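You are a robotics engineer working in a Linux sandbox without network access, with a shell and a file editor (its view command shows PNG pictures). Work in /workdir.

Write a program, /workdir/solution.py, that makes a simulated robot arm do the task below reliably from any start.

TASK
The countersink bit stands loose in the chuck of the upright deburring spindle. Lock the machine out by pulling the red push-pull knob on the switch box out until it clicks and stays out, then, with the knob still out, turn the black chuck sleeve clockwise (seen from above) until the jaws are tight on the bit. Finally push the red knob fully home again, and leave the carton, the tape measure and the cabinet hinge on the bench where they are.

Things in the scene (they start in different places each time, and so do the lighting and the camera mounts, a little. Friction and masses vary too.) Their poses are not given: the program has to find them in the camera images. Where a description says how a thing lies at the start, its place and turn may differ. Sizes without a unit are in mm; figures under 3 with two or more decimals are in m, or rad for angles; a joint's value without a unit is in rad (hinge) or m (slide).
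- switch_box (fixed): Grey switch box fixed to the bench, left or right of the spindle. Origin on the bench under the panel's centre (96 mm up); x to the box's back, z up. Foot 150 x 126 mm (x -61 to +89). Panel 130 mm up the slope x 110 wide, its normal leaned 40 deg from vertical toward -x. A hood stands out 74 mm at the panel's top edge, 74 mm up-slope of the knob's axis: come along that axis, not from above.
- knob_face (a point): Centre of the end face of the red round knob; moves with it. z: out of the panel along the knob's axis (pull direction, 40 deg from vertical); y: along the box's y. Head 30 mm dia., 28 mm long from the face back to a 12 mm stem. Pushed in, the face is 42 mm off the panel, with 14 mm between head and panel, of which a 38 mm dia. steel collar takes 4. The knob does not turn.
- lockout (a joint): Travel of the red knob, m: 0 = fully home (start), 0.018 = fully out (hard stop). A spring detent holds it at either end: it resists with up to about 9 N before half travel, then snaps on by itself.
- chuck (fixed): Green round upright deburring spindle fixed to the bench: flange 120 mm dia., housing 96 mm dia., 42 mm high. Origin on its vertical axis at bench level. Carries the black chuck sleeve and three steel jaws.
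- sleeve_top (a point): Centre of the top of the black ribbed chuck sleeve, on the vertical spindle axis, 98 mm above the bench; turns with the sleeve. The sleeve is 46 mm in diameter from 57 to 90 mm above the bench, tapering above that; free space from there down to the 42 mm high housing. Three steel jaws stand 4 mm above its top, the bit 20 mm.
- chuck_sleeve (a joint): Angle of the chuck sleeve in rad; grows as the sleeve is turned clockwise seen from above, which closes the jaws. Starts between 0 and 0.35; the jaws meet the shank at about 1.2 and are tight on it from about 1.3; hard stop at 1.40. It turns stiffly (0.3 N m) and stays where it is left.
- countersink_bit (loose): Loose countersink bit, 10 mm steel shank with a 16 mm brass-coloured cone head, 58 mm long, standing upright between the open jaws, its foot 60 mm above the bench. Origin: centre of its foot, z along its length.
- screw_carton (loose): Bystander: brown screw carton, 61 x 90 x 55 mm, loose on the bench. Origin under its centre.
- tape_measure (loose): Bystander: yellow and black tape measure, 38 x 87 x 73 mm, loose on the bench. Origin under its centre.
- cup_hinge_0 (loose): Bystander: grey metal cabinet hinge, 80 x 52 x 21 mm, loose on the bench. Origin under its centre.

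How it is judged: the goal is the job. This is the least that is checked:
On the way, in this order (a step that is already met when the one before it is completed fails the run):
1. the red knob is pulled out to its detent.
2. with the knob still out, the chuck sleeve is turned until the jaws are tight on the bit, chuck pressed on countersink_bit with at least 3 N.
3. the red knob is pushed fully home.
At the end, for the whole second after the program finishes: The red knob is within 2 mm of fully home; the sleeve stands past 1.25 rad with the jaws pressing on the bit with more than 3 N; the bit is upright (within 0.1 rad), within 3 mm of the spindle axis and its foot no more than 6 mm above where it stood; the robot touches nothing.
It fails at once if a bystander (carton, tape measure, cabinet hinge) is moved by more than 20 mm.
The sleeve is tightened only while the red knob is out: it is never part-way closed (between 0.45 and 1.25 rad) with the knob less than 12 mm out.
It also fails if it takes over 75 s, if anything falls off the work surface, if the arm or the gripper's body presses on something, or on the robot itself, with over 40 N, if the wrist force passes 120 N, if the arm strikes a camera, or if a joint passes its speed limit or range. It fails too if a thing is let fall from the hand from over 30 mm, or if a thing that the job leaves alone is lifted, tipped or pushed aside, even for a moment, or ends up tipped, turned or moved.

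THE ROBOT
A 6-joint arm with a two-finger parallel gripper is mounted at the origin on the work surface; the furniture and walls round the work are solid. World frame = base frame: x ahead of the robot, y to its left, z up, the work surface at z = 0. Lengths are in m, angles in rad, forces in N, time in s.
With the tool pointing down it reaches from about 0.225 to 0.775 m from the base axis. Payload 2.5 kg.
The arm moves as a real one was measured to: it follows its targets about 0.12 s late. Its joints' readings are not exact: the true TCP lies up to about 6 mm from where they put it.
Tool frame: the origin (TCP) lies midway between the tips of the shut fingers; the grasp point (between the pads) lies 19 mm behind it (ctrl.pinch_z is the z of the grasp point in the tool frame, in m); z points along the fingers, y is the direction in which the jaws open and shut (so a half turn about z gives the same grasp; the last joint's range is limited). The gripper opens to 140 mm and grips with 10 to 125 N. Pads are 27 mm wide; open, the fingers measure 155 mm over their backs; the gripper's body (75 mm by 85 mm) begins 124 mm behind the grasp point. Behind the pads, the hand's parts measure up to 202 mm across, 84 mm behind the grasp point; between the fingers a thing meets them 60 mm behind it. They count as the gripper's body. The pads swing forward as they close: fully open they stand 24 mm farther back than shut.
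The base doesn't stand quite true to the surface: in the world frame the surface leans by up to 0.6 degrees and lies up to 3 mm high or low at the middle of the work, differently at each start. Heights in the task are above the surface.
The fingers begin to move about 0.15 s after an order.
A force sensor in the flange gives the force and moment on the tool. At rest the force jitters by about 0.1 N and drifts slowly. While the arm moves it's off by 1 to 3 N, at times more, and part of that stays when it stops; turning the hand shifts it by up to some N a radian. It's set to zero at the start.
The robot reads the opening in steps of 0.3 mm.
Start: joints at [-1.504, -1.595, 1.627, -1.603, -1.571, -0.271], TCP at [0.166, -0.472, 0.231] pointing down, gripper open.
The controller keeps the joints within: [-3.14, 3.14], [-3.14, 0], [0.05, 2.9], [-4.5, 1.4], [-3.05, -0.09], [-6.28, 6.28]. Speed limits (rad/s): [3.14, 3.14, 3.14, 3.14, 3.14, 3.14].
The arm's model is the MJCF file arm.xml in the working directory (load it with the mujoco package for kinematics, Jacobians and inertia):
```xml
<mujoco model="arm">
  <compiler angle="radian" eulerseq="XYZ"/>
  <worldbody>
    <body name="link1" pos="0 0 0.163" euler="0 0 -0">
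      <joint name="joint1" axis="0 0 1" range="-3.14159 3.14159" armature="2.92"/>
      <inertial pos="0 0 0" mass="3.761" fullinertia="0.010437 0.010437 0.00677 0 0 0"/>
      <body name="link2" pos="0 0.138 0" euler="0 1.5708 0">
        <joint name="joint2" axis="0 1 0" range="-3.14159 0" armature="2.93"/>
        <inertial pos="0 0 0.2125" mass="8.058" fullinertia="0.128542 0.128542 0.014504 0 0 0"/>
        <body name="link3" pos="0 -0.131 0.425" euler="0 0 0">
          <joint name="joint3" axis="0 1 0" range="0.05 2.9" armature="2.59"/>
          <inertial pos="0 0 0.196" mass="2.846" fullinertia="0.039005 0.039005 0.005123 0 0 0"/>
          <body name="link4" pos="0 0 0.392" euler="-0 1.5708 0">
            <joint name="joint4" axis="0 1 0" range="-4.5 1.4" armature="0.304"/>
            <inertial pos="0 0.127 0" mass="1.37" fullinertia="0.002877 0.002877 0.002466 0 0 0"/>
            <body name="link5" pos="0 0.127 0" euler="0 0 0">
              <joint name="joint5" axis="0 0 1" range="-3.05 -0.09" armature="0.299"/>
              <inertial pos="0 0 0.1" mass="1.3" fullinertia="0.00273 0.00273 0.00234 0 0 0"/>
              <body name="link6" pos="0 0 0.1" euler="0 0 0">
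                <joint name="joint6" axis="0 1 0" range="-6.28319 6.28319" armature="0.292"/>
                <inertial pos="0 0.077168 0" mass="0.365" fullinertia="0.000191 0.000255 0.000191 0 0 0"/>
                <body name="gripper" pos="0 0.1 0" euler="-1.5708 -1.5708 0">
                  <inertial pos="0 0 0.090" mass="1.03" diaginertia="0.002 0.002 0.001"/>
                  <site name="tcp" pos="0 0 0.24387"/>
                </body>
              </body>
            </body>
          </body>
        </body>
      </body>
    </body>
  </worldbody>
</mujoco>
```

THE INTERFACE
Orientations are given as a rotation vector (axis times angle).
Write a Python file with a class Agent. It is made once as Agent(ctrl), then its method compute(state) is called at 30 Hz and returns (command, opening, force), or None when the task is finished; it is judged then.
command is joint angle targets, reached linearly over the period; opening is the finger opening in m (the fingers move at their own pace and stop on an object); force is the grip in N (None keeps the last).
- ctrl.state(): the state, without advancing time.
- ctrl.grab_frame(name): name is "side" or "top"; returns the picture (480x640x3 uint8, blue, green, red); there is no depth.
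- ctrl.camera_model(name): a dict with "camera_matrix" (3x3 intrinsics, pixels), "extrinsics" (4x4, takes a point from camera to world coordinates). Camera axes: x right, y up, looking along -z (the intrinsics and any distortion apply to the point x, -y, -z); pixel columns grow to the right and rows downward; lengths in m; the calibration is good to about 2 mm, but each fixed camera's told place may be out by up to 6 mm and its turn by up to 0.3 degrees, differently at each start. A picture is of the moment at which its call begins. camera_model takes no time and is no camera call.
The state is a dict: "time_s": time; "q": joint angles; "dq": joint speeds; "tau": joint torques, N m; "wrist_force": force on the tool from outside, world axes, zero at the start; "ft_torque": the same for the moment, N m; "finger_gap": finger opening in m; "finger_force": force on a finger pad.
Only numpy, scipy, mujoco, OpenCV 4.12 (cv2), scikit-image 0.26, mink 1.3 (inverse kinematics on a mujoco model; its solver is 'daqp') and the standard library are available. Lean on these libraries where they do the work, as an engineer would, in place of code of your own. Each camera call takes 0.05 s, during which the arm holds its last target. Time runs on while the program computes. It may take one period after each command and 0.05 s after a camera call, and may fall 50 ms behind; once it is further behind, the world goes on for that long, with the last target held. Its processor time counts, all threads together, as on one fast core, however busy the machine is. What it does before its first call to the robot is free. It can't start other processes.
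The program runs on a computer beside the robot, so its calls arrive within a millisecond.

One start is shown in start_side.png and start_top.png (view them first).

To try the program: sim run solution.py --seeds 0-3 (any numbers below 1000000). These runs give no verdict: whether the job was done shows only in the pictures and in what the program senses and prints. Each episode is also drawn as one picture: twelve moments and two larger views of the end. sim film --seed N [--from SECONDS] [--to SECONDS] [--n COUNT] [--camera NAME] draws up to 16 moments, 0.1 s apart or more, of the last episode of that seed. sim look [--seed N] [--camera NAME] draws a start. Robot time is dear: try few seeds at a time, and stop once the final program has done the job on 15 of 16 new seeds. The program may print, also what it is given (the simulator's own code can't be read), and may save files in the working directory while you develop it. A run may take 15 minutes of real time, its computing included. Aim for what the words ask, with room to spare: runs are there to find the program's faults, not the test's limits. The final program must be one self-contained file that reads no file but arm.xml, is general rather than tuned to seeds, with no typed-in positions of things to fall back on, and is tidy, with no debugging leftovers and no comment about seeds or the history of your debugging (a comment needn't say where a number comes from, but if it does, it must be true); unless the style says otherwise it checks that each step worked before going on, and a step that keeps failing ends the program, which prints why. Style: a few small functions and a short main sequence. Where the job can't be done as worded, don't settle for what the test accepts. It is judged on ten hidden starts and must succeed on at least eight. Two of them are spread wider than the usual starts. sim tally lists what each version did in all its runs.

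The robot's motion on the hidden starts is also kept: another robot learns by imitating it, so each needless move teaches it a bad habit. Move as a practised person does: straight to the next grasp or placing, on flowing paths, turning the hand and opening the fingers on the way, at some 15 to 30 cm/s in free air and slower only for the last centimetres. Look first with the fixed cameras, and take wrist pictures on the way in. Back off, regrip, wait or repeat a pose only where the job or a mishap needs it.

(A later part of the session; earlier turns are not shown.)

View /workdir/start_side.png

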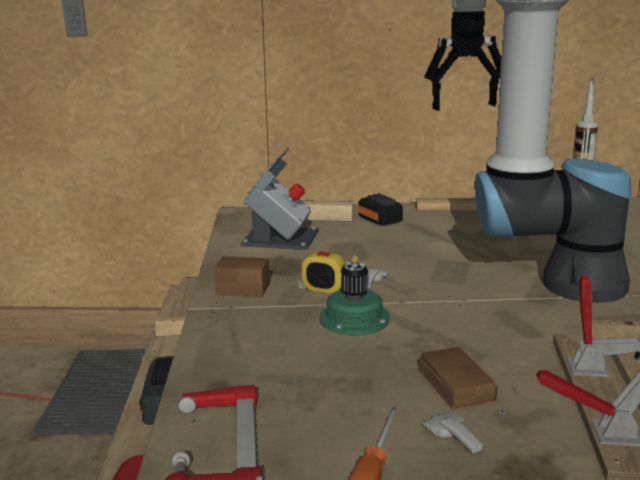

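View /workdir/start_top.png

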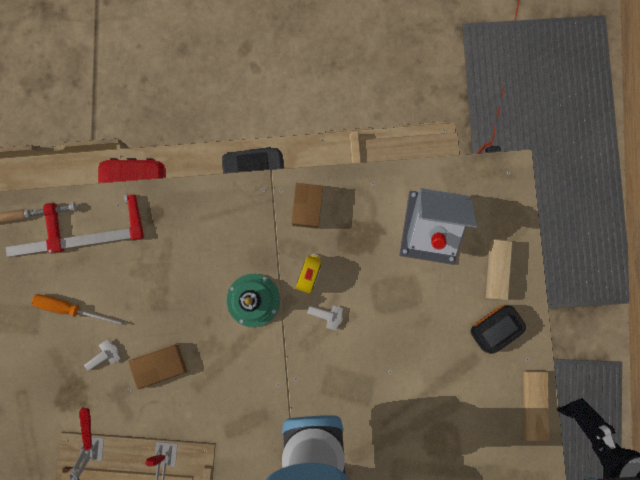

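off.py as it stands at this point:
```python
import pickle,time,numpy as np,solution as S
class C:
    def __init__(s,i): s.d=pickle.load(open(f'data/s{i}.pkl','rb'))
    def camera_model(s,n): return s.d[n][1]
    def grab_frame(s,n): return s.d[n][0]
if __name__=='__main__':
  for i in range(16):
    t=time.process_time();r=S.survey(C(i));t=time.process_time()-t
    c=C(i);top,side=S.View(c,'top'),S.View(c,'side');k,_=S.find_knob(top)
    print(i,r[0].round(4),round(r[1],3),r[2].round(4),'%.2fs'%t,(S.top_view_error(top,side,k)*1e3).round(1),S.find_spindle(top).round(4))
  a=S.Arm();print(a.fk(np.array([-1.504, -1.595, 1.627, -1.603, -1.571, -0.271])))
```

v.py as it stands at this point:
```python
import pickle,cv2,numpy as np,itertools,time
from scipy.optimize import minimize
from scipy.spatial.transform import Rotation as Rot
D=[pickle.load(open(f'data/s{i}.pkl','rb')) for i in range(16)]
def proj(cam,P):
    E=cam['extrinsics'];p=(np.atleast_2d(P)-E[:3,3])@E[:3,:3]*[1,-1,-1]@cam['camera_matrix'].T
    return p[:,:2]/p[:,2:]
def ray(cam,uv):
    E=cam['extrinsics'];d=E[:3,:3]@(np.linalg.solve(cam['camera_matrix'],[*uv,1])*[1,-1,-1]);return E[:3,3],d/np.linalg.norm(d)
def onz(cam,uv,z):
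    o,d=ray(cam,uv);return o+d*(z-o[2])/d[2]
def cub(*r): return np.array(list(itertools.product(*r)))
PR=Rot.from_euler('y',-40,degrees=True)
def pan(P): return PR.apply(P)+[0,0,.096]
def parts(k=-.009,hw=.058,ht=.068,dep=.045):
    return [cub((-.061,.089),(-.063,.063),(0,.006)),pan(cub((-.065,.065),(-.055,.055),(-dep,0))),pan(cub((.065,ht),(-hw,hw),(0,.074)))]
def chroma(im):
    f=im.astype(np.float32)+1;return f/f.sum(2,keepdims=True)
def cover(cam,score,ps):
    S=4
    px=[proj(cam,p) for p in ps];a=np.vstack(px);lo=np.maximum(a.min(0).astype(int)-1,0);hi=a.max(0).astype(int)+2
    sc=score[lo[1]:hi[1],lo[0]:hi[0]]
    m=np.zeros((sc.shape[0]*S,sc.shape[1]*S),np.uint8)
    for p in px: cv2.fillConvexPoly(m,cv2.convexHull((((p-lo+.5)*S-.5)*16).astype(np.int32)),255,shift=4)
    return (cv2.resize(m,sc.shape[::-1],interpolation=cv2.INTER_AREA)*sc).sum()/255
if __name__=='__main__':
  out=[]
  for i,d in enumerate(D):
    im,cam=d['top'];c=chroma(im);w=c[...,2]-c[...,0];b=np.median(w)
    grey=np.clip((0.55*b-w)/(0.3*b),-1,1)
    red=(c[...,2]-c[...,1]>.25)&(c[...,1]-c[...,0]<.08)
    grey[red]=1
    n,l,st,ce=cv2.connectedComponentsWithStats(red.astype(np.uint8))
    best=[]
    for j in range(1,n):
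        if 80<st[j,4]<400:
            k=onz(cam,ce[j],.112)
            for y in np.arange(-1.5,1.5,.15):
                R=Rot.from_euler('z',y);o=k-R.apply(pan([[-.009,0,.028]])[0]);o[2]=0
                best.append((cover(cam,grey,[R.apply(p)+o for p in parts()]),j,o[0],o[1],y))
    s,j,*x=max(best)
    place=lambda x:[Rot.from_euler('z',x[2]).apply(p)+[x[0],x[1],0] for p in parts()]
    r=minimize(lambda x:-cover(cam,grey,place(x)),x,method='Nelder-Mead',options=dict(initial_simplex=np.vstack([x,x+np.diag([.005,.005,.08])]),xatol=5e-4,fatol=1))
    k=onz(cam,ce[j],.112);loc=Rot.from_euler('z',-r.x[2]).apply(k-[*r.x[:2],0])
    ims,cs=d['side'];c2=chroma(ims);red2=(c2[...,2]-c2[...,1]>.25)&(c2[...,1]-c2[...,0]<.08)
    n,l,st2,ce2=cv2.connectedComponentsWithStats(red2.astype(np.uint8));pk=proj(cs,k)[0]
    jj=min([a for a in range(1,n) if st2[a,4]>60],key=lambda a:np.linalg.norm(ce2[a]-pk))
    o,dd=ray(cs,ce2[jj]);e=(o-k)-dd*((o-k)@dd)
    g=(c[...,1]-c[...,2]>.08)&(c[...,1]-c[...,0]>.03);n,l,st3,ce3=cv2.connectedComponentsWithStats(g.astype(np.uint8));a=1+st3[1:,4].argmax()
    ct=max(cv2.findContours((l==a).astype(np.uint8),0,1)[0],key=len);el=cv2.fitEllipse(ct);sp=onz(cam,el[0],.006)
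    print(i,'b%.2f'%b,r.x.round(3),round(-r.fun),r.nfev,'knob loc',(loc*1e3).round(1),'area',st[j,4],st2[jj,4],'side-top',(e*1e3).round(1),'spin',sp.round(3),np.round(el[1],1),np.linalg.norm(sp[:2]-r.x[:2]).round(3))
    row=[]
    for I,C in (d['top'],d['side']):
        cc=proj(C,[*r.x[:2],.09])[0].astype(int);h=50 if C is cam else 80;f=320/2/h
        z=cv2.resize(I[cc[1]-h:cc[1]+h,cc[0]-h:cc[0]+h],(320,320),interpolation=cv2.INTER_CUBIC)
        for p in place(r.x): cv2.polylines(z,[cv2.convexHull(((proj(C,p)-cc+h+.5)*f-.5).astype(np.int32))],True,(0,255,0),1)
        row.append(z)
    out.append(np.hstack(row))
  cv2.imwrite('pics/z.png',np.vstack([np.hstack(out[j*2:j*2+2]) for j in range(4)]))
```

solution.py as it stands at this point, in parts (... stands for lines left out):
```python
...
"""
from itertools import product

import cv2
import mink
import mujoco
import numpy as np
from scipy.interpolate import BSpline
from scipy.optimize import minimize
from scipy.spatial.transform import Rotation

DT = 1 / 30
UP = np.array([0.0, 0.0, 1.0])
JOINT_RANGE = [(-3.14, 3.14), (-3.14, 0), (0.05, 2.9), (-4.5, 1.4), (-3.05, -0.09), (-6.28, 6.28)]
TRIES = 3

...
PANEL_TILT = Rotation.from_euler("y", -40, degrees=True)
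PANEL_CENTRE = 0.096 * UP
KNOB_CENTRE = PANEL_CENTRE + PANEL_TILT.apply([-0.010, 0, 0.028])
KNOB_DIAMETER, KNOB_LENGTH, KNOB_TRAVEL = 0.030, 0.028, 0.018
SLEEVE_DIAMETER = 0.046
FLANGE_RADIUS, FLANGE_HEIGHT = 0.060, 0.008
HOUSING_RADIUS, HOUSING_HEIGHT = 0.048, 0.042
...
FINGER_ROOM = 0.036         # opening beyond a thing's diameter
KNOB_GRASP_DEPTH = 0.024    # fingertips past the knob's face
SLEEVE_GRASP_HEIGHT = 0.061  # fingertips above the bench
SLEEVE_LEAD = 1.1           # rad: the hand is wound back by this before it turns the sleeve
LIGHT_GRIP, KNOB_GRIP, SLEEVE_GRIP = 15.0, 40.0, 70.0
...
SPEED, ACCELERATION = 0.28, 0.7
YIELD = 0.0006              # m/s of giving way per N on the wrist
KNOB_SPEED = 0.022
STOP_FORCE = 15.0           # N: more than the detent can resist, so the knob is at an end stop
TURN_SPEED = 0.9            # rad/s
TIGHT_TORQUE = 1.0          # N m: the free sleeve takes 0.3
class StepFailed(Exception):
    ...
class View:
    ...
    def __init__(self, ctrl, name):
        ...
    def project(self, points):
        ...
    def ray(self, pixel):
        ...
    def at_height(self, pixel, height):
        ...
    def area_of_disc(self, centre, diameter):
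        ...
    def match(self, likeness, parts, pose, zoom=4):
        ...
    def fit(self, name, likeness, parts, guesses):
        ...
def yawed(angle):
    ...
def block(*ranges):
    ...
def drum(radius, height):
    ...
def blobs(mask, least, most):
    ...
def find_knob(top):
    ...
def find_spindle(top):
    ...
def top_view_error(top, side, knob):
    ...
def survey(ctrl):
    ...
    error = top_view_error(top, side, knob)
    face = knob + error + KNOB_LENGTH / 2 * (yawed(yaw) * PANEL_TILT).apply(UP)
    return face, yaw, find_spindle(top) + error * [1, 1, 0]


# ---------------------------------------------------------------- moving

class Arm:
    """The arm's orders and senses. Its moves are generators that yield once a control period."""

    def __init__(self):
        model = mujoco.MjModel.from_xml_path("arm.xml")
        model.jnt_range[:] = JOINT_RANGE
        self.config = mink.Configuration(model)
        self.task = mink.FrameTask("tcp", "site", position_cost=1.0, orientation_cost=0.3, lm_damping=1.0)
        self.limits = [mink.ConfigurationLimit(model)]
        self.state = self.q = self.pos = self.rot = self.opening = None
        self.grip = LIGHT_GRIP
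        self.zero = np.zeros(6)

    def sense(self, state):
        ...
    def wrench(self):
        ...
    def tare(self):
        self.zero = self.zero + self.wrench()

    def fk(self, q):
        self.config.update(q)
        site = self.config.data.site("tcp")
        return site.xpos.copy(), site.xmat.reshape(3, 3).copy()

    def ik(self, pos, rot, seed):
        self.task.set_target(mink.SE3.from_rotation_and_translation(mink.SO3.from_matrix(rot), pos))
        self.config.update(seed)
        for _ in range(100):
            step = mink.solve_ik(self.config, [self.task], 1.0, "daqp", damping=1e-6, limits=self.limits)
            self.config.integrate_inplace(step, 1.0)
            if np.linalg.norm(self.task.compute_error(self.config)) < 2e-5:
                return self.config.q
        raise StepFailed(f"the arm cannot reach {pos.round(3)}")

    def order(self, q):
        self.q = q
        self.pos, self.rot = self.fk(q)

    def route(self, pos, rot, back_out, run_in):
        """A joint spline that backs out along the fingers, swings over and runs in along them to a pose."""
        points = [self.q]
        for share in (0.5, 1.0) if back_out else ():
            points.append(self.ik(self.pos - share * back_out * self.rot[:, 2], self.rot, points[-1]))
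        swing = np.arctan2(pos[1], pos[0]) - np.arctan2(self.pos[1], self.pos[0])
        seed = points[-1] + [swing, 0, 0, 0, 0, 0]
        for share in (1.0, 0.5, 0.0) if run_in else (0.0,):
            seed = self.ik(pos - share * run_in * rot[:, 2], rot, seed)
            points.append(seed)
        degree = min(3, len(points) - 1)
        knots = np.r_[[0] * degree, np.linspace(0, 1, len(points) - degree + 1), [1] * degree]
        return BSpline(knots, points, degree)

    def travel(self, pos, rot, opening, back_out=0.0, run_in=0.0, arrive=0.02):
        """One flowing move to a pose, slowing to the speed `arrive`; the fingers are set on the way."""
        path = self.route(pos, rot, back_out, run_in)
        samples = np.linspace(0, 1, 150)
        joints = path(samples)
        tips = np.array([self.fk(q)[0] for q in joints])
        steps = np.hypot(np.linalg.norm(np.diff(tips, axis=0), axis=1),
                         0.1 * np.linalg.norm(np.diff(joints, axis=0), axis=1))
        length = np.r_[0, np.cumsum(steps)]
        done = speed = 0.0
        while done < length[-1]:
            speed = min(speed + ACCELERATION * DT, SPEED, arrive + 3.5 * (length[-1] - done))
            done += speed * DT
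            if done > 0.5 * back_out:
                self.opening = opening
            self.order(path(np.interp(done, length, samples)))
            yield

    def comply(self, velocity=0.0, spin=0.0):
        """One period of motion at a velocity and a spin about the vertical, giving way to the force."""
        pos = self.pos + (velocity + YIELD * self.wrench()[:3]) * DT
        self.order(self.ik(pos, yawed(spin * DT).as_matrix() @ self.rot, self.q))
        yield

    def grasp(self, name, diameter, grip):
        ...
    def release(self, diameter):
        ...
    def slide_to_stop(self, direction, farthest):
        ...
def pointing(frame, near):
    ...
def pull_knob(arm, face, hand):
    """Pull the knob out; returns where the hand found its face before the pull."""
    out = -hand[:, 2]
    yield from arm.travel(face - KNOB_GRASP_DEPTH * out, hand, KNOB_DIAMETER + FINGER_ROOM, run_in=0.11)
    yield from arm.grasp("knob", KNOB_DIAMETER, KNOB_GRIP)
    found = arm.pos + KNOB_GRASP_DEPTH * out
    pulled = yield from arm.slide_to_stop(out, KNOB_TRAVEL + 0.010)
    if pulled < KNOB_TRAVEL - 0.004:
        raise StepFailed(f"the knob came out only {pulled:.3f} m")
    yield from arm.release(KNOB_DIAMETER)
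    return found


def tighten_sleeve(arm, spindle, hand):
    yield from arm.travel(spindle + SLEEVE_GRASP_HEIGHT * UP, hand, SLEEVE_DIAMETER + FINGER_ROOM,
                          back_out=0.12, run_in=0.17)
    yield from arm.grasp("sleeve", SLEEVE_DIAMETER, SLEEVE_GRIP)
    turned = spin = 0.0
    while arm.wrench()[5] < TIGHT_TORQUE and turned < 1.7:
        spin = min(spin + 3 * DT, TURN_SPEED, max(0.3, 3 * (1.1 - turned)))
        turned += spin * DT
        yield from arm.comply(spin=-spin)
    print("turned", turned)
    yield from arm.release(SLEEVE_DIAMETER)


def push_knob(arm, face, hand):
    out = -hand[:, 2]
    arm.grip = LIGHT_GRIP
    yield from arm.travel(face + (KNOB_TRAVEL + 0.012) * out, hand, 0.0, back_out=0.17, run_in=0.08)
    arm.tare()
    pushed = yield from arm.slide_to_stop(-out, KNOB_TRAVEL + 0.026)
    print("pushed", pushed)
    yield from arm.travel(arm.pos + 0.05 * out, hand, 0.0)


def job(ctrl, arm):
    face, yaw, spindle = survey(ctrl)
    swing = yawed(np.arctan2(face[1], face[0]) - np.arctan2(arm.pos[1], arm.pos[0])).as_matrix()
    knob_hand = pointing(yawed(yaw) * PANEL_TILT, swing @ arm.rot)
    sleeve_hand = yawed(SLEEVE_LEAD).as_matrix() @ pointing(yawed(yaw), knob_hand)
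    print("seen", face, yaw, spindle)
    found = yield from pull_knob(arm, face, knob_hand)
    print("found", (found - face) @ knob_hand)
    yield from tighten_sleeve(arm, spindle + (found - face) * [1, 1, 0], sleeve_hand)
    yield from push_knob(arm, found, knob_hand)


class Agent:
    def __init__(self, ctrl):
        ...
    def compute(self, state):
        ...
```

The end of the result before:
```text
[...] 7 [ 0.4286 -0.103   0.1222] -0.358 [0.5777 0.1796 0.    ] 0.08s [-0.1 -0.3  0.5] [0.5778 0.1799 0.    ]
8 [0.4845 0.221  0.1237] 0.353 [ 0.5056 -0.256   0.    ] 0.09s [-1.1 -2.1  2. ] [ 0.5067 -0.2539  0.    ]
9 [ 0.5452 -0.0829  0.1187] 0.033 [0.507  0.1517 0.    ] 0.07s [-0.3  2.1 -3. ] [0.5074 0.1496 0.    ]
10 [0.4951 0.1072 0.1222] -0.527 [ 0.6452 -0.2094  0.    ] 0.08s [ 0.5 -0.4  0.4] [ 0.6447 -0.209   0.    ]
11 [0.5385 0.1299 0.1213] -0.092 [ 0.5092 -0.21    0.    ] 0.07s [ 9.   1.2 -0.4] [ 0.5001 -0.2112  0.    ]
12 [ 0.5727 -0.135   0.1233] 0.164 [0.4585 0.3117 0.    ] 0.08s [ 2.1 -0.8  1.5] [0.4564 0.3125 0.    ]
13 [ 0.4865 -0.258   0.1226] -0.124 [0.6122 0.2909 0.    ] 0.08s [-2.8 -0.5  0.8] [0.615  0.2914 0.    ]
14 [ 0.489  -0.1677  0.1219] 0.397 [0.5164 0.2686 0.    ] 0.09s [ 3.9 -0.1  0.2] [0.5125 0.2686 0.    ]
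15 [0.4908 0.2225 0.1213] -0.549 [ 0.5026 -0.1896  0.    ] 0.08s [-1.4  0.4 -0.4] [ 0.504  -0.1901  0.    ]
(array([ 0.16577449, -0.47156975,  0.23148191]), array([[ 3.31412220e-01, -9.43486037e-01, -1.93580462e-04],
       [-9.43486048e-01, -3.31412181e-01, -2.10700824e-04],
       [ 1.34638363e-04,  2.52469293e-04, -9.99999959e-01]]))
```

```bash
cd /workdir; cat > geo.py <<'E'
import numpy as np,mujoco,solution as S,sys,time
from off import C
x=open('arm.xml').read()
def add(after,g): 
    global x; i=x.index('>',x.index(f'<body name="{after}"'))+1; x=x[:i]+g+x[i:]
cap=lambda n,s,p,q='1 0 0 0':f'<geom name="{n}" type="capsule" size="{s}" pos="{p}" quat="{q}"/>'
add('link1',cap('sh','.06 .06','0 0 -.04'))
add('link2',cap('ua0','.06 .06','0 -.04 0','1 1 0 0')+cap('ua','.05 .2','0 0 .2'))
add('link3',cap('fa0','.055 .06','0 .08 0','1 1 0 0')+cap('fa','.038 .19','0 0 .2'))
add('link4',cap('w1','.04 .07','0 .05 0','1 1 0 0'))
add('link5',cap('w2','.04 .06','0 0 .05')+cap('w2b','.04 .04','0 .02 .1','1 1 0 0'))
add('gripper','<geom name="gb" type="box" size=".0375 .0425 .05" pos="0 0 .05"/><geom name="gk" type="box" size=".02 .085 .035" pos="0 0 .135"/><geom name="f1" type="box" size=".0135 .006 .04" pos="0 .046 .204"/><geom name="f2" type="box" size=".0135 .006 .04" pos="0 -.046 .204"/>')
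x=x.replace('<worldbody>','''<worldbody><body name="box" mocap="true"><body pos="0 0 .096" euler="0 -.698 0"><geom name="case" type="box" size=".065 .055 .022" pos="0 0 -.022"/><geom name="hood" type="box" size=".002 .056 .037" pos=".066 0 .037"/><geom name="knob" type="cylinder" size=".015 .023" pos="-.01 0 .037"/></body></body><body name="sp" mocap="true"><geom name="sleeve" type="cylinder" size=".023 .049" pos="0 0 .049"/><geom name="bit" type="cylinder" size=".008 .059" pos="0 0 .059"/></body>''')
m=mujoco.MjModel.from_xml_string(x);d=mujoco.MjData(m)
def dist(A,B): return min(mujoco.mj_geomDistance(m,d,m.geom(a).id,m.geom(b).id,.3,None) for a in A for b in B)
q0=np.array([-1.504, -1.595, 1.627, -1.603, -1.571, -0.271])
def test(face,yaw,sp,tag,keep=None):
    a=S.Arm();a.sense({'q':q0,'finger_gap':.14})
    d.mocap_pos[0]=face-S.yawed(yaw).apply(S.KNOB_CENTRE+.014*S.PANEL_TILT.apply(S.UP));d.mocap_quat[0]=[np.cos(yaw/2),0,0,np.sin(yaw/2)];d.mocap_pos[1]=sp
    swing = S.yawed(np.arctan2(face[1], face[0]) - np.arctan2(a.pos[1], a.pos[0])).as_matrix()
    kh=S.pointing(S.yawed(yaw)*S.PANEL_TILT,swing@a.rot);sh=S.yawed(S.SLEEVE_LEAD).as_matrix()@S.pointing(S.yawed(yaw),kh);out=-kh[:,2]
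    s=f'{tag} {face[:2].round(2)} {yaw:.2f} {sp[:2].round(2)}'
    def leg(g,name):
        nonlocal s
        Q=[a.q];P=[a.pos];r=np.full(5,9.)
        for _ in g:
            Q.append(a.q);P.append(a.pos);d.qpos[:]=a.q;mujoco.mj_kinematics(m,d)
            r=np.minimum(r,[dist(['gb','gk','f1','f2','w2b'],['hood']),dist(['gb','gk','w1','w2','w2b'],['ua','ua0','sh']),dist(['gb','gk'],['fa']),dist(['f1','f2'],['knob']) if name!='C' else 9,dist(['f1','f2'],['sleeve','bit'])])
        Q=np.array(Q);P=np.array(P)
        if keep is not None: keep.append(P)
        s+=f'\n   {name} t{len(Q)/30:.1f} L{np.linalg.norm(np.diff(P,axis=0),axis=1).sum():.2f}/{np.linalg.norm(P[0]-P[-1]):.2f} zmax{P[:,2].max():.2f} dq{abs(np.diff(Q,axis=0)).max()*30:.1f} acc{np.linalg.norm(np.diff(P,2,axis=0),axis=1).max()*900:.1f} q3 {Q[:,2].max():.2f} q6 {Q[-1,5]:.1f} hood/self/fa/knob/sleeve {(np.minimum(r,.3)*1e3).astype(int)}'
    try:
        leg(a.travel(face-.024*out,kh,0,**LA),'A')
        a.order(a.ik(a.pos+.018*out,kh,a.q))
        leg(a.travel(sp+.061*S.UP,sh,0,**LB),'B')
        for i in range(4): a.order(a.ik(a.pos,S.yawed(-.3).as_matrix()@a.rot,a.q))
        leg(a.travel(face+.03*out,kh,0,**LC),'C')
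    except S.StepFailed as e: s+=' FAIL '+str(e)
    print(s)
LA=dict(run_in=.11);LB=dict(back_out=.12,run_in=.17);LC=dict(back_out=.17,run_in=.08)
if __name__=='__main__':
    K=[]
    for i in (0,1,7,9,10,13,15): test(*S.survey(C(i)),i,K)
    for f,y,sp in [((.38,-.05),0,(.55,.2)),((.38,.1),.8,(.65,-.1)),((.40,-.1),-.8,(.65,.1)),((.42,.1),-.8,(.68,-.1)),((.42,-.1),.8,(.68,.1)),((.62,.3),-.8,(.42,-.3)),((.62,-.35),.8,(.42,.35)),((.42,-.35),-.8,(.42,.35))]:
        test(np.array([*f,.122]),y,np.array([*sp,0]),'wide')
    import cv2
    im=np.full((800,1400,3),255,np.uint8)
    for j,P in enumerate(K):
        c=[(255,0,0),(0,150,0),(0,0,255)][j%3]
        cv2.polylines(im,[np.int32(np.c_[400-P[:,1]*800,750-P[:,0]*1000])],False,c)
        cv2.polylines(im,[np.int32(np.c_[1050-P[:,1]*700,750-P[:,2]*1500])],False,c)
    cv2.imwrite('pics/z.png',im)
E
python3 geo.py
```

View /workdir/pics/z.png

```text
0 [0.46 0.23] -0.14 [ 0.63 -0.11]
   A t4.0 L0.90/0.78 zmax0.23 dq0.7 acc1.2 q3 2.41 q6 0.4 hood/self/fa/knob/sleeve [ -5 164  84   0 110]
   B t3.2 L0.61/0.39 zmax0.22 dq1.4 acc2.5 q3 2.40 q6 -1.4 hood/self/fa/knob/sleeve [  0 165  79  23  14]
   C t3.0 L0.59/0.41 zmax0.22 dq1.1 acc2.2 q3 2.39 q6 0.5 hood/self/fa/knob/sleeve [  6 168  83 300  16]
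1 [ 0.57 -0.2 ] 0.68 [0.57 0.16]
   A t2.7 L0.54/0.52 zmax0.23 dq0.9 acc1.0 q3 1.95 q6 -1.6 hood/self/fa/knob/sleeve [  0 264 109  20 279]
   B t2.8 L0.56/0.36 zmax0.20 dq1.0 acc3.5 q3 1.93 q6 -1.7 hood/self/fa/knob/sleeve [ -8 266 108  23  14]
   C t2.8 L0.53/0.38 zmax0.20 dq0.8 acc2.7 q3 1.89 q6 -1.7 hood/self/fa/knob/sleeve [-13 271 115 300  15]
7 [ 0.43 -0.1 ] -0.36 [0.58 0.18]
   A t2.7 L0.51/0.47 zmax0.24 dq1.3 acc1.1 q3 2.69 q6 -0.3 hood/self/fa/knob/sleeve [  0  70 109   8 242]
   B t3.2 L0.61/0.32 zmax0.29 dq1.4 acc1.0 q3 2.68 q6 -0.7 hood/self/fa/knob/sleeve [  0  71 119  21  15]
   C t3.0 L0.57/0.33 zmax0.29 dq1.3 acc1.2 q3 2.65 q6 -0.4 hood/self/fa/knob/sleeve [ 59  81 117 300  15]
9 [ 0.55 -0.08] 0.03 [0.51 0.15]
   A t2.9 L0.60/0.57 zmax0.23 dq0.9 acc1.1 q3 2.44 q6 -0.6 hood/self/fa/knob/sleeve [  0 153 109   8 162]
   B t2.5 L0.44/0.24 zmax0.22 dq1.4 acc1.3 q3 2.45 q6 -1.1 hood/self/fa/knob/sleeve [  0 151 120  22  14]
   C t2.4 L0.41/0.25 zmax0.22 dq1.4 acc1.8 q3 2.45 q6 -0.6 hood/self/fa/knob/sleeve [ 60 150 109 300  16]
10 [0.5  0.11] -0.53 [ 0.65 -0.21]
   A t3.6 L0.77/0.68 zmax0.23 dq0.8 acc1.4 q3 2.36 q6 0.6 hood/self/fa/knob/sleeve [-17 176  79   4 142]
   B t3.1 L0.59/0.35 zmax0.22 dq1.4 acc2.4 q3 2.36 q6 -1.1 hood/self/fa/knob/sleeve [  0 177  77  23  15]
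   C t2.9 L0.57/0.38 zmax0.22 dq1.1 acc2.2 q3 2.34 q6 0.7 hood/self/fa/knob/sleeve [  0 183  76 300  16]
13 [ 0.49 -0.26] -0.12 [0.61 0.29]
   A t2.4 L0.43/0.42 zmax0.23 dq1.1 acc1.1 q3 2.40 q6 -0.8 hood/self/fa/knob/sleeve [  0 165 109  13 300]
   B t3.7 L0.78/0.57 zmax0.24 dq1.3 acc1.6 q3 2.40 q6 -0.7 hood/self/fa/knob/sleeve [  0 164 121  22  14]
   C t3.6 L0.75/0.57 zmax0.24 dq1.1 acc1.8 q3 2.39 q6 -0.9 hood/self/fa/knob/sleeve [  0 166 116 300  16]
15 [0.49 0.22] -0.55 [ 0.5  -0.19]
   A t4.0 L0.89/0.78 zmax0.23 dq0.7 acc1.4 q3 2.17 q6 0.9 hood/self/fa/knob/sleeve [-16 224  66   9  52]
   B t3.2 L0.61/0.41 zmax0.20 dq1.3 acc3.2 q3 2.16 q6 -1.2 hood/self/fa/knob/sleeve [-17 226  63  23  14]
   C t3.0 L0.59/0.43 zmax0.20 dq0.9 acc2.6 q3 2.13 q6 1.0 hood/self/fa/knob/sleeve [-11 232  61 300  16]
wide [ 0.38 -0.05] 0.00 [0.55 0.2 ] FAIL the arm cannot reach [ 0.325 -0.05   0.188]
wide [0.38 0.1 ] 0.80 [ 0.65 -0.1 ]
   A t3.2 L0.65/0.64 zmax0.23 dq0.9 acc1.0 q3 2.58 q6 -1.6 hood/self/fa/knob/sleeve [  0  77 109  12 249]
   B t3.3 L0.66/0.34 zmax0.27 dq1.3 acc0.9 q3 2.54 q6 -2.3 hood/self/fa/knob/sleeve [  0  62 116  20  15]
   C t3.2 L0.63/0.35 zmax0.27 dq0.9 acc1.0 q3 2.46 q6 -1.8 hood/self/fa/knob/sleeve [  0  59 121 300  15]
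wide [ 0.4 -0.1] -0.80 [0.65 0.1 ]
   A t2.7 L0.51/0.45 zmax0.23 dq1.2 acc1.5 q3 2.64 q6 0.3 hood/self/fa/knob/sleeve [-16  87  87  11 243]
   B t2.9 L0.56/0.32 zmax0.26 dq1.2 acc1.0 q3 2.63 q6 -0.4 hood/self/fa/knob/sleeve [ 0 92 85 22 16]
   C t2.8 L0.54/0.33 zmax0.26 dq1.0 acc1.4 q3 2.59 q6 0.4 hood/self/fa/knob/sleeve [  0 104  85 300  15]
wide [0.42 0.1 ] -0.80 [ 0.68 -0.1 ]
   A t3.5 L0.72/0.63 zmax0.23 dq0.9 acc1.7 q3 2.38 q6 1.1 hood/self/fa/knob/sleeve [-18 170  59  17 188]
   B t3.1 L0.59/0.33 zmax0.22 dq1.2 acc1.9 q3 2.36 q6 -0.6 hood/self/fa/knob/sleeve [  0 176  56  22  15]
   C t2.9 L0.56/0.36 zmax0.22 dq1.0 acc2.1 q3 2.31 q6 1.2 hood/self/fa/knob/sleeve [  0 190  54 300  15]
wide [ 0.42 -0.1 ] 0.80 [0.68 0.1 ]
   A t2.6 L0.49/0.48 zmax0.23 dq1.1 acc1.0 q3 2.29 q6 -2.0 hood/self/fa/knob/sleeve [  0 169 109  19 276]
   B t3.0 L0.60/0.33 zmax0.23 dq1.3 acc2.0 q3 2.26 q6 -2.0 hood/self/fa/knob/sleeve [  0 165 109  23  15]
   C t3.0 L0.57/0.36 zmax0.22 dq1.2 acc1.9 q3 2.19 q6 -2.1 hood/self/fa/knob/sleeve [  0 162 121 300  15]
wide [0.62 0.3 ] -0.80 [ 0.42 -0.3 ]
   A t4.5 L1.04/0.90 zmax0.23 dq0.7 acc1.2 q3 1.63 q6 1.3 hood/self/fa/knob/sleeve [-15 291  52  13  85]
   B t3.9 L0.84/0.63 zmax0.20 dq1.1 acc3.6 q3 1.93 q6 -1.2 hood/self/fa/knob/sleeve [-15 267  51  24  14]
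   C t3.8 L0.82/0.65 zmax0.20 dq0.7 acc2.1 q3 1.93 q6 1.4 hood/self/fa/knob/sleeve [ -9 267  50 300  16]
wide [ 0.62 -0.35] 0.80 [0.42 0.35]
   A t2.7 L0.52/0.50 zmax0.23 dq1.0 acc1.0 q3 1.63 q6 -1.9 hood/self/fa/knob/sleeve [  0 291 109  24 300]
   B t4.2 L0.94/0.73 zmax0.21 dq0.8 acc3.9 q3 1.85 q6 -1.5 hood/self/fa/knob/sleeve [-10 277 110  24  14]
   C t4.1 L0.93/0.74 zmax0.20 dq0.7 acc2.0 q3 1.85 q6 -1.9 hood/self/fa/knob/sleeve [-11 277 109 300  15]
wide [ 0.42 -0.35] -0.80 [0.42 0.35]
   A t2.1 L0.34/0.31 zmax0.23 dq1.3 acc1.3 q3 2.46 q6 -0.2 hood/self/fa/knob/sleeve [  0 149 109  13 300]
   B t4.0 L0.89/0.71 zmax0.22 dq1.1 acc1.2 q3 2.46 q6 0.1 hood/self/fa/knob/sleeve [  0 146 109  24  16]
   C t4.0 L0.86/0.69 zmax0.22 dq0.8 acc1.3 q3 2.47 q6 -0.2 hood/self/fa/knob/sleeve [ 60 144 108 300  14]
```

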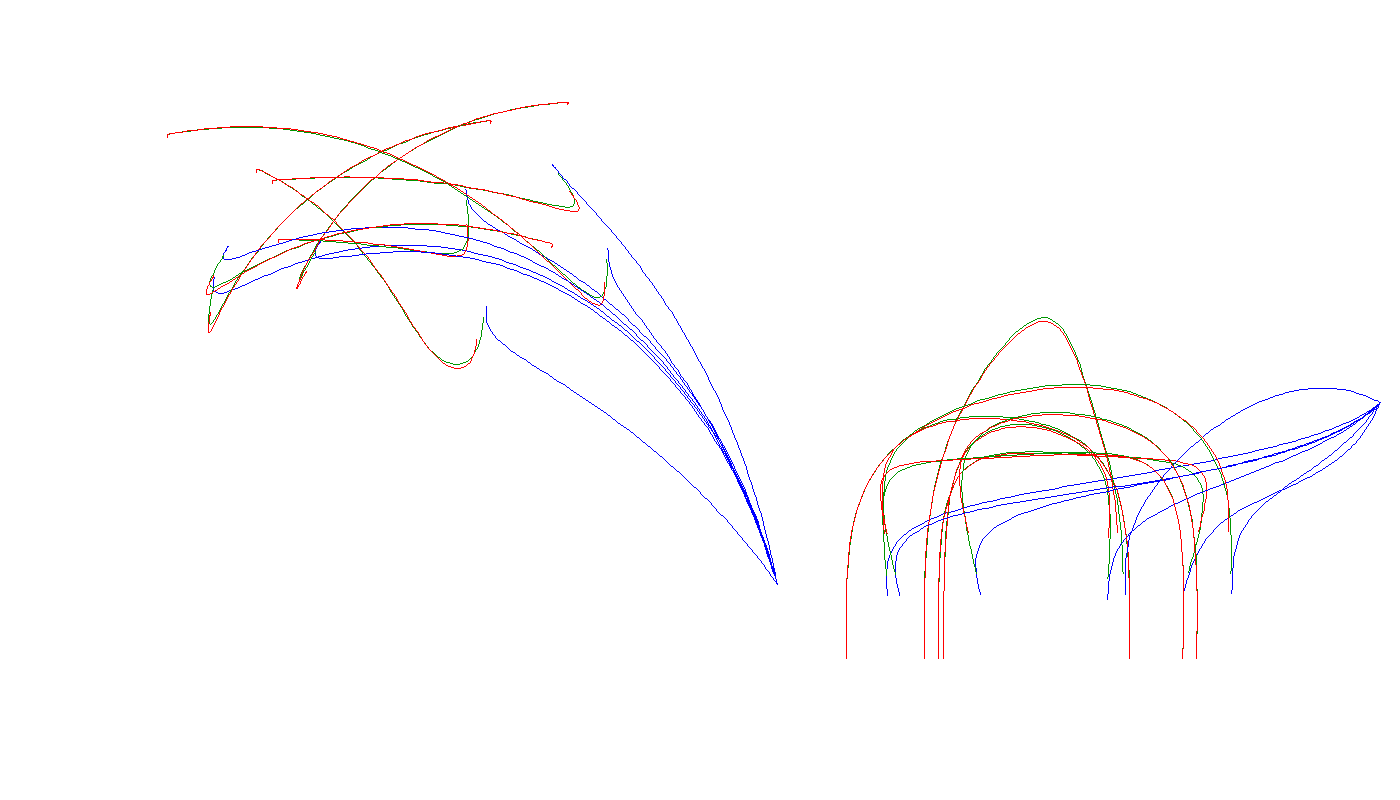

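```bash
cd /workdir; python3 - <<'E'
s=open('solution.py').read()
a=s.index('    def route(');b=s.index('    def comply(')
s=s[:a]+'''    def travel(self, pos, rot, opening, back_out=0.0, run_in=0.0, arrive=0.02):
        """One flowing move to a pose, clear of the hood; the fingers are set on the way."""
        path = route((self.pos, self.rot), (pos, rot), back_out, run_in, self.hood)
        start = self.pos
        for point in timed(path, arrive):
            if np.linalg.norm(point[:3] - start) > 0.6 * back_out:
                self.opening = opening
            self.order(self.ik(point[:3], Rotation.from_rotvec(point[3:] / TURN_RADIUS).as_matrix() @ rot))
            yield
            if np.linalg.norm(self.wrench()[:3]) > BUMP_FORCE:
                raise StepFailed("the hand bumped into something")

'''+s[b:]
s=s.replace('''class Arm:''','''def route(start, goal, back_out, run_in, hood):
    """Points along a spline between two poses: out along the fingers, over, and in along them again.

    Each point is a position and the turn still to make (a rotation vector times TURN_RADIUS).
    The middle keeps away from the robot's base and rises only as far as the hood demands.
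    """
    (pos0, rot0), (pos1, rot1) = start, goal
    turn = Rotation.from_matrix(rot0 @ rot1.T).as_rotvec()
    leave = pos0 - np.outer([0, 0.5, 1], back_out * rot0[:, 2])
    enter = pos1 - np.outer([1, 0.5, 0], run_in * rot1[:, 2])
    middle = (leave[-1] + enter[0]) / 2
    if np.linalg.norm(leave[-1] - enter[0]) > 0.2:
        middle[:2] *= max(1.0, BASE_BERTH / np.linalg.norm(middle[:2]))
    points = np.c_[np.vstack([leave, middle, enter]), np.outer([1, 1, 1, 0.5, 0.1, 0, 0], turn * TURN_RADIUS)]
    if back_out:
        points[2, 3:] *= 0.9
    else:
        points = points[2:]
    knots = np.r_[0, 0, 0, np.linspace(0, 1, len(points) - 2), 1, 1, 1]
    for _ in range(12):
        path = BSpline(knots, points, 3)(np.linspace(0, 1, 200))
        hands = (Rotation.from_rotvec(path[::4, 3:] / TURN_RADIUS).as_matrix() @ rot1 @ HAND.T).transpose(0, 2, 1)
        if cdist((hands + path[::4, None, :3]).reshape(-1, 3), hood).min() > HOOD_CLEARANCE:
            return path
        points[max(len(points) - 5, 1):-2, 2] += 0.015
    raise StepFailed("there is no way round the hood")


def timed(path, arrive):
    """The path's points once a period: eased off, slower in bends, and ending at the speed `arrive`."""
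    steps = np.linalg.norm(np.diff(path, axis=0), axis=1) + 1e-9
    length = np.r_[0, np.cumsum(steps)]
    bend = np.linalg.norm(np.gradient(np.gradient(path, length, axis=0), length, axis=0), axis=1)
    limit = np.minimum(np.sqrt(2 * ACCELERATION / (bend + 1e-6)), SPEED)
    limit = np.minimum(limit, arrive + 4 * (length[-1] - length))
    limit[0] = 0.01
    speed = np.sqrt(np.min(limit ** 2 + 2 * ACCELERATION * np.abs(length[:, None] - length), axis=1))
    times = np.r_[0, np.cumsum(2 * steps / (speed[1:] + speed[:-1]))]
    return make_interp_spline(times, path)(np.linspace(0, times[-1], int(times[-1] / DT) + 2)[1:])


class Arm:''')
s=s.replace("import BSpline\n","import BSpline, make_interp_spline\n").replace("from scipy.spatial.transform","from scipy.spatial.distance import cdist\nfrom scipy.spatial.transform")
s=s.replace("def ik(self, pos, rot, seed):","def ik(self, pos, rot):").replace("self.config.update(seed)","self.config.update(self.q)").replace("@ self.rot, self.q))","@ self.rot))")
s=s.replace("self.rot = self.opening = None","self.rot = self.opening = self.hood = None")
s=s.replace("YIELD =","""TURN_RADIUS = 0.15          # m of path that one radian of turning counts for
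BASE_BERTH = 0.42           # m: long moves keep their middle this far from the base's axis
HOOD_CLEARANCE = 0.035
BUMP_FORCE = 25.0
YIELD =""")
s=s.replace("\n# Grasps.","""HOOD = np.array(list(product([0.074], np.linspace(-0.056, 0.056, 9), np.linspace(-0.042, 0.032, 6))))  # from the knob's face
HAND = np.array([(x, y * width, z) for z, width in zip(np.linspace(0, -0.12, 7), (0.05, 0.05, 0.055, 0.06, 0.08, 0.1, 0.08))
                 for x in (-0.015, 0.015) for y in (-1, -0.5, 0, 0.5, 1)])  # points on the fingers, tool frame

# Grasps.""")
s=s.replace("    swing = yawed(","    arm.hood = face + (yawed(yaw) * PANEL_TILT).apply(HOOD)\n    swing = yawed(")
s=s.replace("run_in=0.11","run_in=0.12").replace("back_out=0.12, run_in=0.17","back_out=0.11, run_in=0.15").replace("back_out=0.17, run_in=0.08","back_out=0.15, run_in=0.07")
open('solution.py','w').write(s)
g=open('geo.py').read()
g=g.replace("'finger_gap':.14})","'finger_gap':.14,'wrist_force':np.zeros(3),'ft_torque':np.zeros(3)});a.hood=face+(S.yawed(yaw)*S.PANEL_TILT).apply(S.HOOD)").replace(",kh,a.q)",",kh)").replace("@a.rot,a.q)","@a.rot)")
g=g.replace("LA=dict(run_in=.11);LB=dict(back_out=.12,run_in=.17);LC=dict(back_out=.17,run_in=.08)","LA=dict(run_in=.12);LB=dict(back_out=.11,run_in=.15);LC=dict(back_out=.15,run_in=.07)")
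g=g.replace("def dist(A,B): return min(mujoco.mj_geomDistance(m,d,m.geom(a).id,m.geom(b).id,.3,None) for a in A for b in B)","def dist(A,B): return min(mujoco.mj_geomDistance(m,d,m.geom(a).id,m.geom(b).id,.3,None) or 9 for a in A for b in B)")
open('geo.py','w').write(g)
E
python3 geo.py
```

View /workdir/pics/z.png

```text
0 [0.46 0.23] -0.14 [ 0.63 -0.11]
   A t3.7 L0.83/0.78 zmax0.23 dq1.2 acc1.4 q3 2.41 q6 0.4 hood/self/fa/knob/sleeve [ 55 164  85  22 240]
   B t3.1 L0.64/0.39 zmax0.24 dq1.6 acc1.5 q3 2.40 q6 -1.4 hood/self/fa/knob/sleeve [ 42 165  84  24  16]
   C t2.9 L0.61/0.41 zmax0.24 dq1.2 acc1.5 q3 2.39 q6 0.5 hood/self/fa/knob/sleeve [ 34 168  84 300  16]
1 [ 0.57 -0.2 ] 0.68 [0.57 0.16]
   A t2.9 L0.54/0.52 zmax0.23 dq0.8 acc0.7 q3 1.95 q6 -1.6 hood/self/fa/knob/sleeve [ 56 264 109  24 279]
   B t3.0 L0.62/0.36 zmax0.24 dq1.0 acc1.5 q3 1.93 q6 -1.7 hood/self/fa/knob/sleeve [ 35 266 108  24  16]
   C t2.9 L0.61/0.38 zmax0.25 dq0.9 acc1.5 q3 1.89 q6 -1.7 hood/self/fa/knob/sleeve [ 46 271 115 300  16]
7 [ 0.43 -0.1 ] -0.36 [0.58 0.18]
   A t2.6 L0.52/0.47 zmax0.23 dq1.8 acc1.3 q3 2.69 q6 -0.3 hood/self/fa/knob/sleeve [ 56  70 109  23 242]
   B t2.7 L0.52/0.32 zmax0.21 dq1.9 acc1.5 q3 2.68 q6 -0.7 hood/self/fa/knob/sleeve [ 41  71 115  24  16]
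   C t2.5 L0.49/0.33 zmax0.21 dq1.7 acc1.4 q3 2.65 q6 -0.4 hood/self/fa/knob/sleeve [ 53  81 103 300  16]
9 [ 0.55 -0.08] 0.03 [0.51 0.15]
   A t3.0 L0.60/0.57 zmax0.23 dq1.3 acc0.8 q3 2.45 q6 -0.6 hood/self/fa/knob/sleeve [ 56 151 109  24 162]
   B t2.4 L0.44/0.24 zmax0.21 dq1.7 acc1.4 q3 2.45 q6 -1.1 hood/self/fa/knob/sleeve [ 56 150 120  24  16]
   C t2.2 L0.40/0.25 zmax0.21 dq1.2 acc1.5 q3 2.45 q6 -0.6 hood/self/fa/knob/sleeve [ 60 150 108 300  16]
10 [0.5  0.11] -0.53 [ 0.65 -0.21]
   A t3.4 L0.74/0.68 zmax0.23 dq1.2 acc1.5 q3 2.36 q6 0.6 hood/self/fa/knob/sleeve [ 37 176  79  23 258]
   B t3.1 L0.64/0.35 zmax0.25 dq1.6 acc1.4 q3 2.36 q6 -1.1 hood/self/fa/knob/sleeve [ 42 177  79  24  16]
   C t2.9 L0.61/0.38 zmax0.25 dq1.1 acc1.5 q3 2.34 q6 0.7 hood/self/fa/knob/sleeve [ 44 183  77 300  16]
13 [ 0.49 -0.26] -0.12 [0.61 0.29]
   A t2.4 L0.45/0.42 zmax0.23 dq1.3 acc0.7 q3 2.40 q6 -0.8 hood/self/fa/knob/sleeve [ 56 164 109  24 300]
   B t3.4 L0.74/0.57 zmax0.21 dq1.5 acc1.5 q3 2.40 q6 -0.7 hood/self/fa/knob/sleeve [ 54 164 120  24  16]
   C t3.3 L0.72/0.57 zmax0.21 dq1.0 acc1.5 q3 2.39 q6 -0.9 hood/self/fa/knob/sleeve [ 60 166 106 300  16]
15 [0.49 0.22] -0.55 [ 0.5  -0.19]
   A t3.8 L0.86/0.78 zmax0.24 dq1.1 acc1.4 q3 2.17 q6 0.9 hood/self/fa/knob/sleeve [ 36 222  64  23 167]
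   B t3.1 L0.66/0.41 zmax0.24 dq1.5 acc1.5 q3 2.16 q6 -1.2 hood/self/fa/knob/sleeve [ 42 226  65  24  16]
   C t3.0 L0.63/0.43 zmax0.24 dq1.0 acc1.5 q3 2.13 q6 1.0 hood/self/fa/knob/sleeve [ 35 232  62 300  16]
wide [ 0.38 -0.05] 0.00 [0.55 0.2 ]
   A t2.7 L0.54/0.50 zmax0.23 dq2.6 acc1.2 q3 2.73 q6 -1.0 hood/self/fa/knob/sleeve [ 56  51 109  23 222]
   B t2.8 L0.56/0.31 zmax0.24 dq3.2 acc1.5 q3 2.68 q6 -1.0 hood/self/fa/knob/sleeve [ 37  52 122  24  16] FAIL the arm cannot reach [ 0.335 -0.045  0.194]
wide [0.38 0.1 ] 0.80 [ 0.65 -0.1 ]
   A t3.3 L0.67/0.64 zmax0.23 dq1.3 acc0.8 q3 2.58 q6 -1.6 hood/self/fa/knob/sleeve [ 56  64 109  23 259]
   B t2.7 L0.54/0.34 zmax0.21 dq1.3 acc1.5 q3 2.54 q6 -2.3 hood/self/fa/knob/sleeve [ 59  66 116  24  16]
   C t2.5 L0.50/0.35 zmax0.21 dq1.4 acc1.5 q3 2.46 q6 -1.8 hood/self/fa/knob/sleeve [ 50  62 121 300  16]
wide [ 0.4 -0.1] -0.80 [0.65 0.1 ]
   A t2.7 L0.54/0.45 zmax0.24 dq1.6 acc1.4 q3 2.64 q6 0.3 hood/self/fa/knob/sleeve [ 39  87  88  24 244]
   B t2.7 L0.52/0.32 zmax0.21 dq1.4 acc1.5 q3 2.63 q6 -0.4 hood/self/fa/knob/sleeve [44 92 87 24 16]
   C t2.5 L0.49/0.33 zmax0.21 dq1.1 acc1.4 q3 2.59 q6 0.4 hood/self/fa/knob/sleeve [ 57 104  86 300  16]
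wide [0.42 0.1 ] -0.80 [ 0.68 -0.1 ]
   A t3.4 L0.75/0.63 zmax0.26 dq1.3 acc1.3 q3 2.38 q6 1.1 hood/self/fa/knob/sleeve [ 43 170  58  23 276]
   B t3.0 L0.62/0.33 zmax0.25 dq1.7 acc1.5 q3 2.36 q6 -0.6 hood/self/fa/knob/sleeve [ 42 176  58  24  16]
   C t2.8 L0.59/0.36 zmax0.25 dq1.0 acc1.5 q3 2.31 q6 1.2 hood/self/fa/knob/sleeve [ 42 190  55 300  16]
wide [ 0.42 -0.1 ] 0.80 [0.68 0.1 ]
   A t2.8 L0.50/0.48 zmax0.23 dq1.1 acc0.7 q3 2.29 q6 -2.0 hood/self/fa/knob/sleeve [ 56 156 109  24 276]
   B t3.0 L0.62/0.33 zmax0.25 dq1.0 acc1.5 q3 2.26 q6 -2.0 hood/self/fa/knob/sleeve [ 42 164 109  24  16]
   C t2.8 L0.59/0.36 zmax0.25 dq1.4 acc1.5 q3 2.19 q6 -2.1 hood/self/fa/knob/sleeve [ 42 161 121 300  16]
wide [0.62 0.3 ] -0.80 [ 0.42 -0.3 ]
   A t4.2 L0.98/0.90 zmax0.24 dq1.0 acc1.4 q3 2.07 q6 1.3 hood/self/fa/knob/sleeve [ 36 244  51  23 146]
   B t3.8 L0.84/0.63 zmax0.22 dq1.1 acc1.5 q3 1.99 q6 -1.2 hood/self/fa/knob/sleeve [ 38 258  51  24  16]
   C t3.7 L0.83/0.65 zmax0.24 dq0.8 acc1.5 q3 1.93 q6 1.4 hood/self/fa/knob/sleeve [ 41 267  50 300  16]
wide [ 0.62 -0.35] 0.80 [0.42 0.35]
   A t2.9 L0.52/0.50 zmax0.23 dq0.9 acc0.7 q3 1.68 q6 -1.9 hood/self/fa/knob/sleeve [ 56 289 109  24 300]
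   B t4.1 L0.95/0.73 zmax0.24 dq0.8 acc1.5 q3 1.85 q6 -1.5 hood/self/fa/knob/sleeve [ 35 277 111  24  16]
   C t4.0 L0.92/0.74 zmax0.24 dq0.8 acc1.5 q3 1.87 q6 -1.9 hood/self/fa/knob/sleeve [ 38 274 109 300  16]
wide [ 0.42 -0.35] -0.80 [0.42 0.35]
   A t2.0 L0.36/0.31 zmax0.23 dq1.7 acc1.3 q3 2.46 q6 -0.2 hood/self/fa/knob/sleeve [ 56 147 109  24 300]
   B t3.8 L0.84/0.71 zmax0.21 dq1.4 acc1.2 q3 2.47 q6 0.1 hood/self/fa/knob/sleeve [ 60 145  97  24  16]
   C t3.6 L0.81/0.69 zmax0.21 dq1.0 acc1.3 q3 2.47 q6 -0.2 hood/self/fa/knob/sleeve [ 60 144  94 300  16]
```

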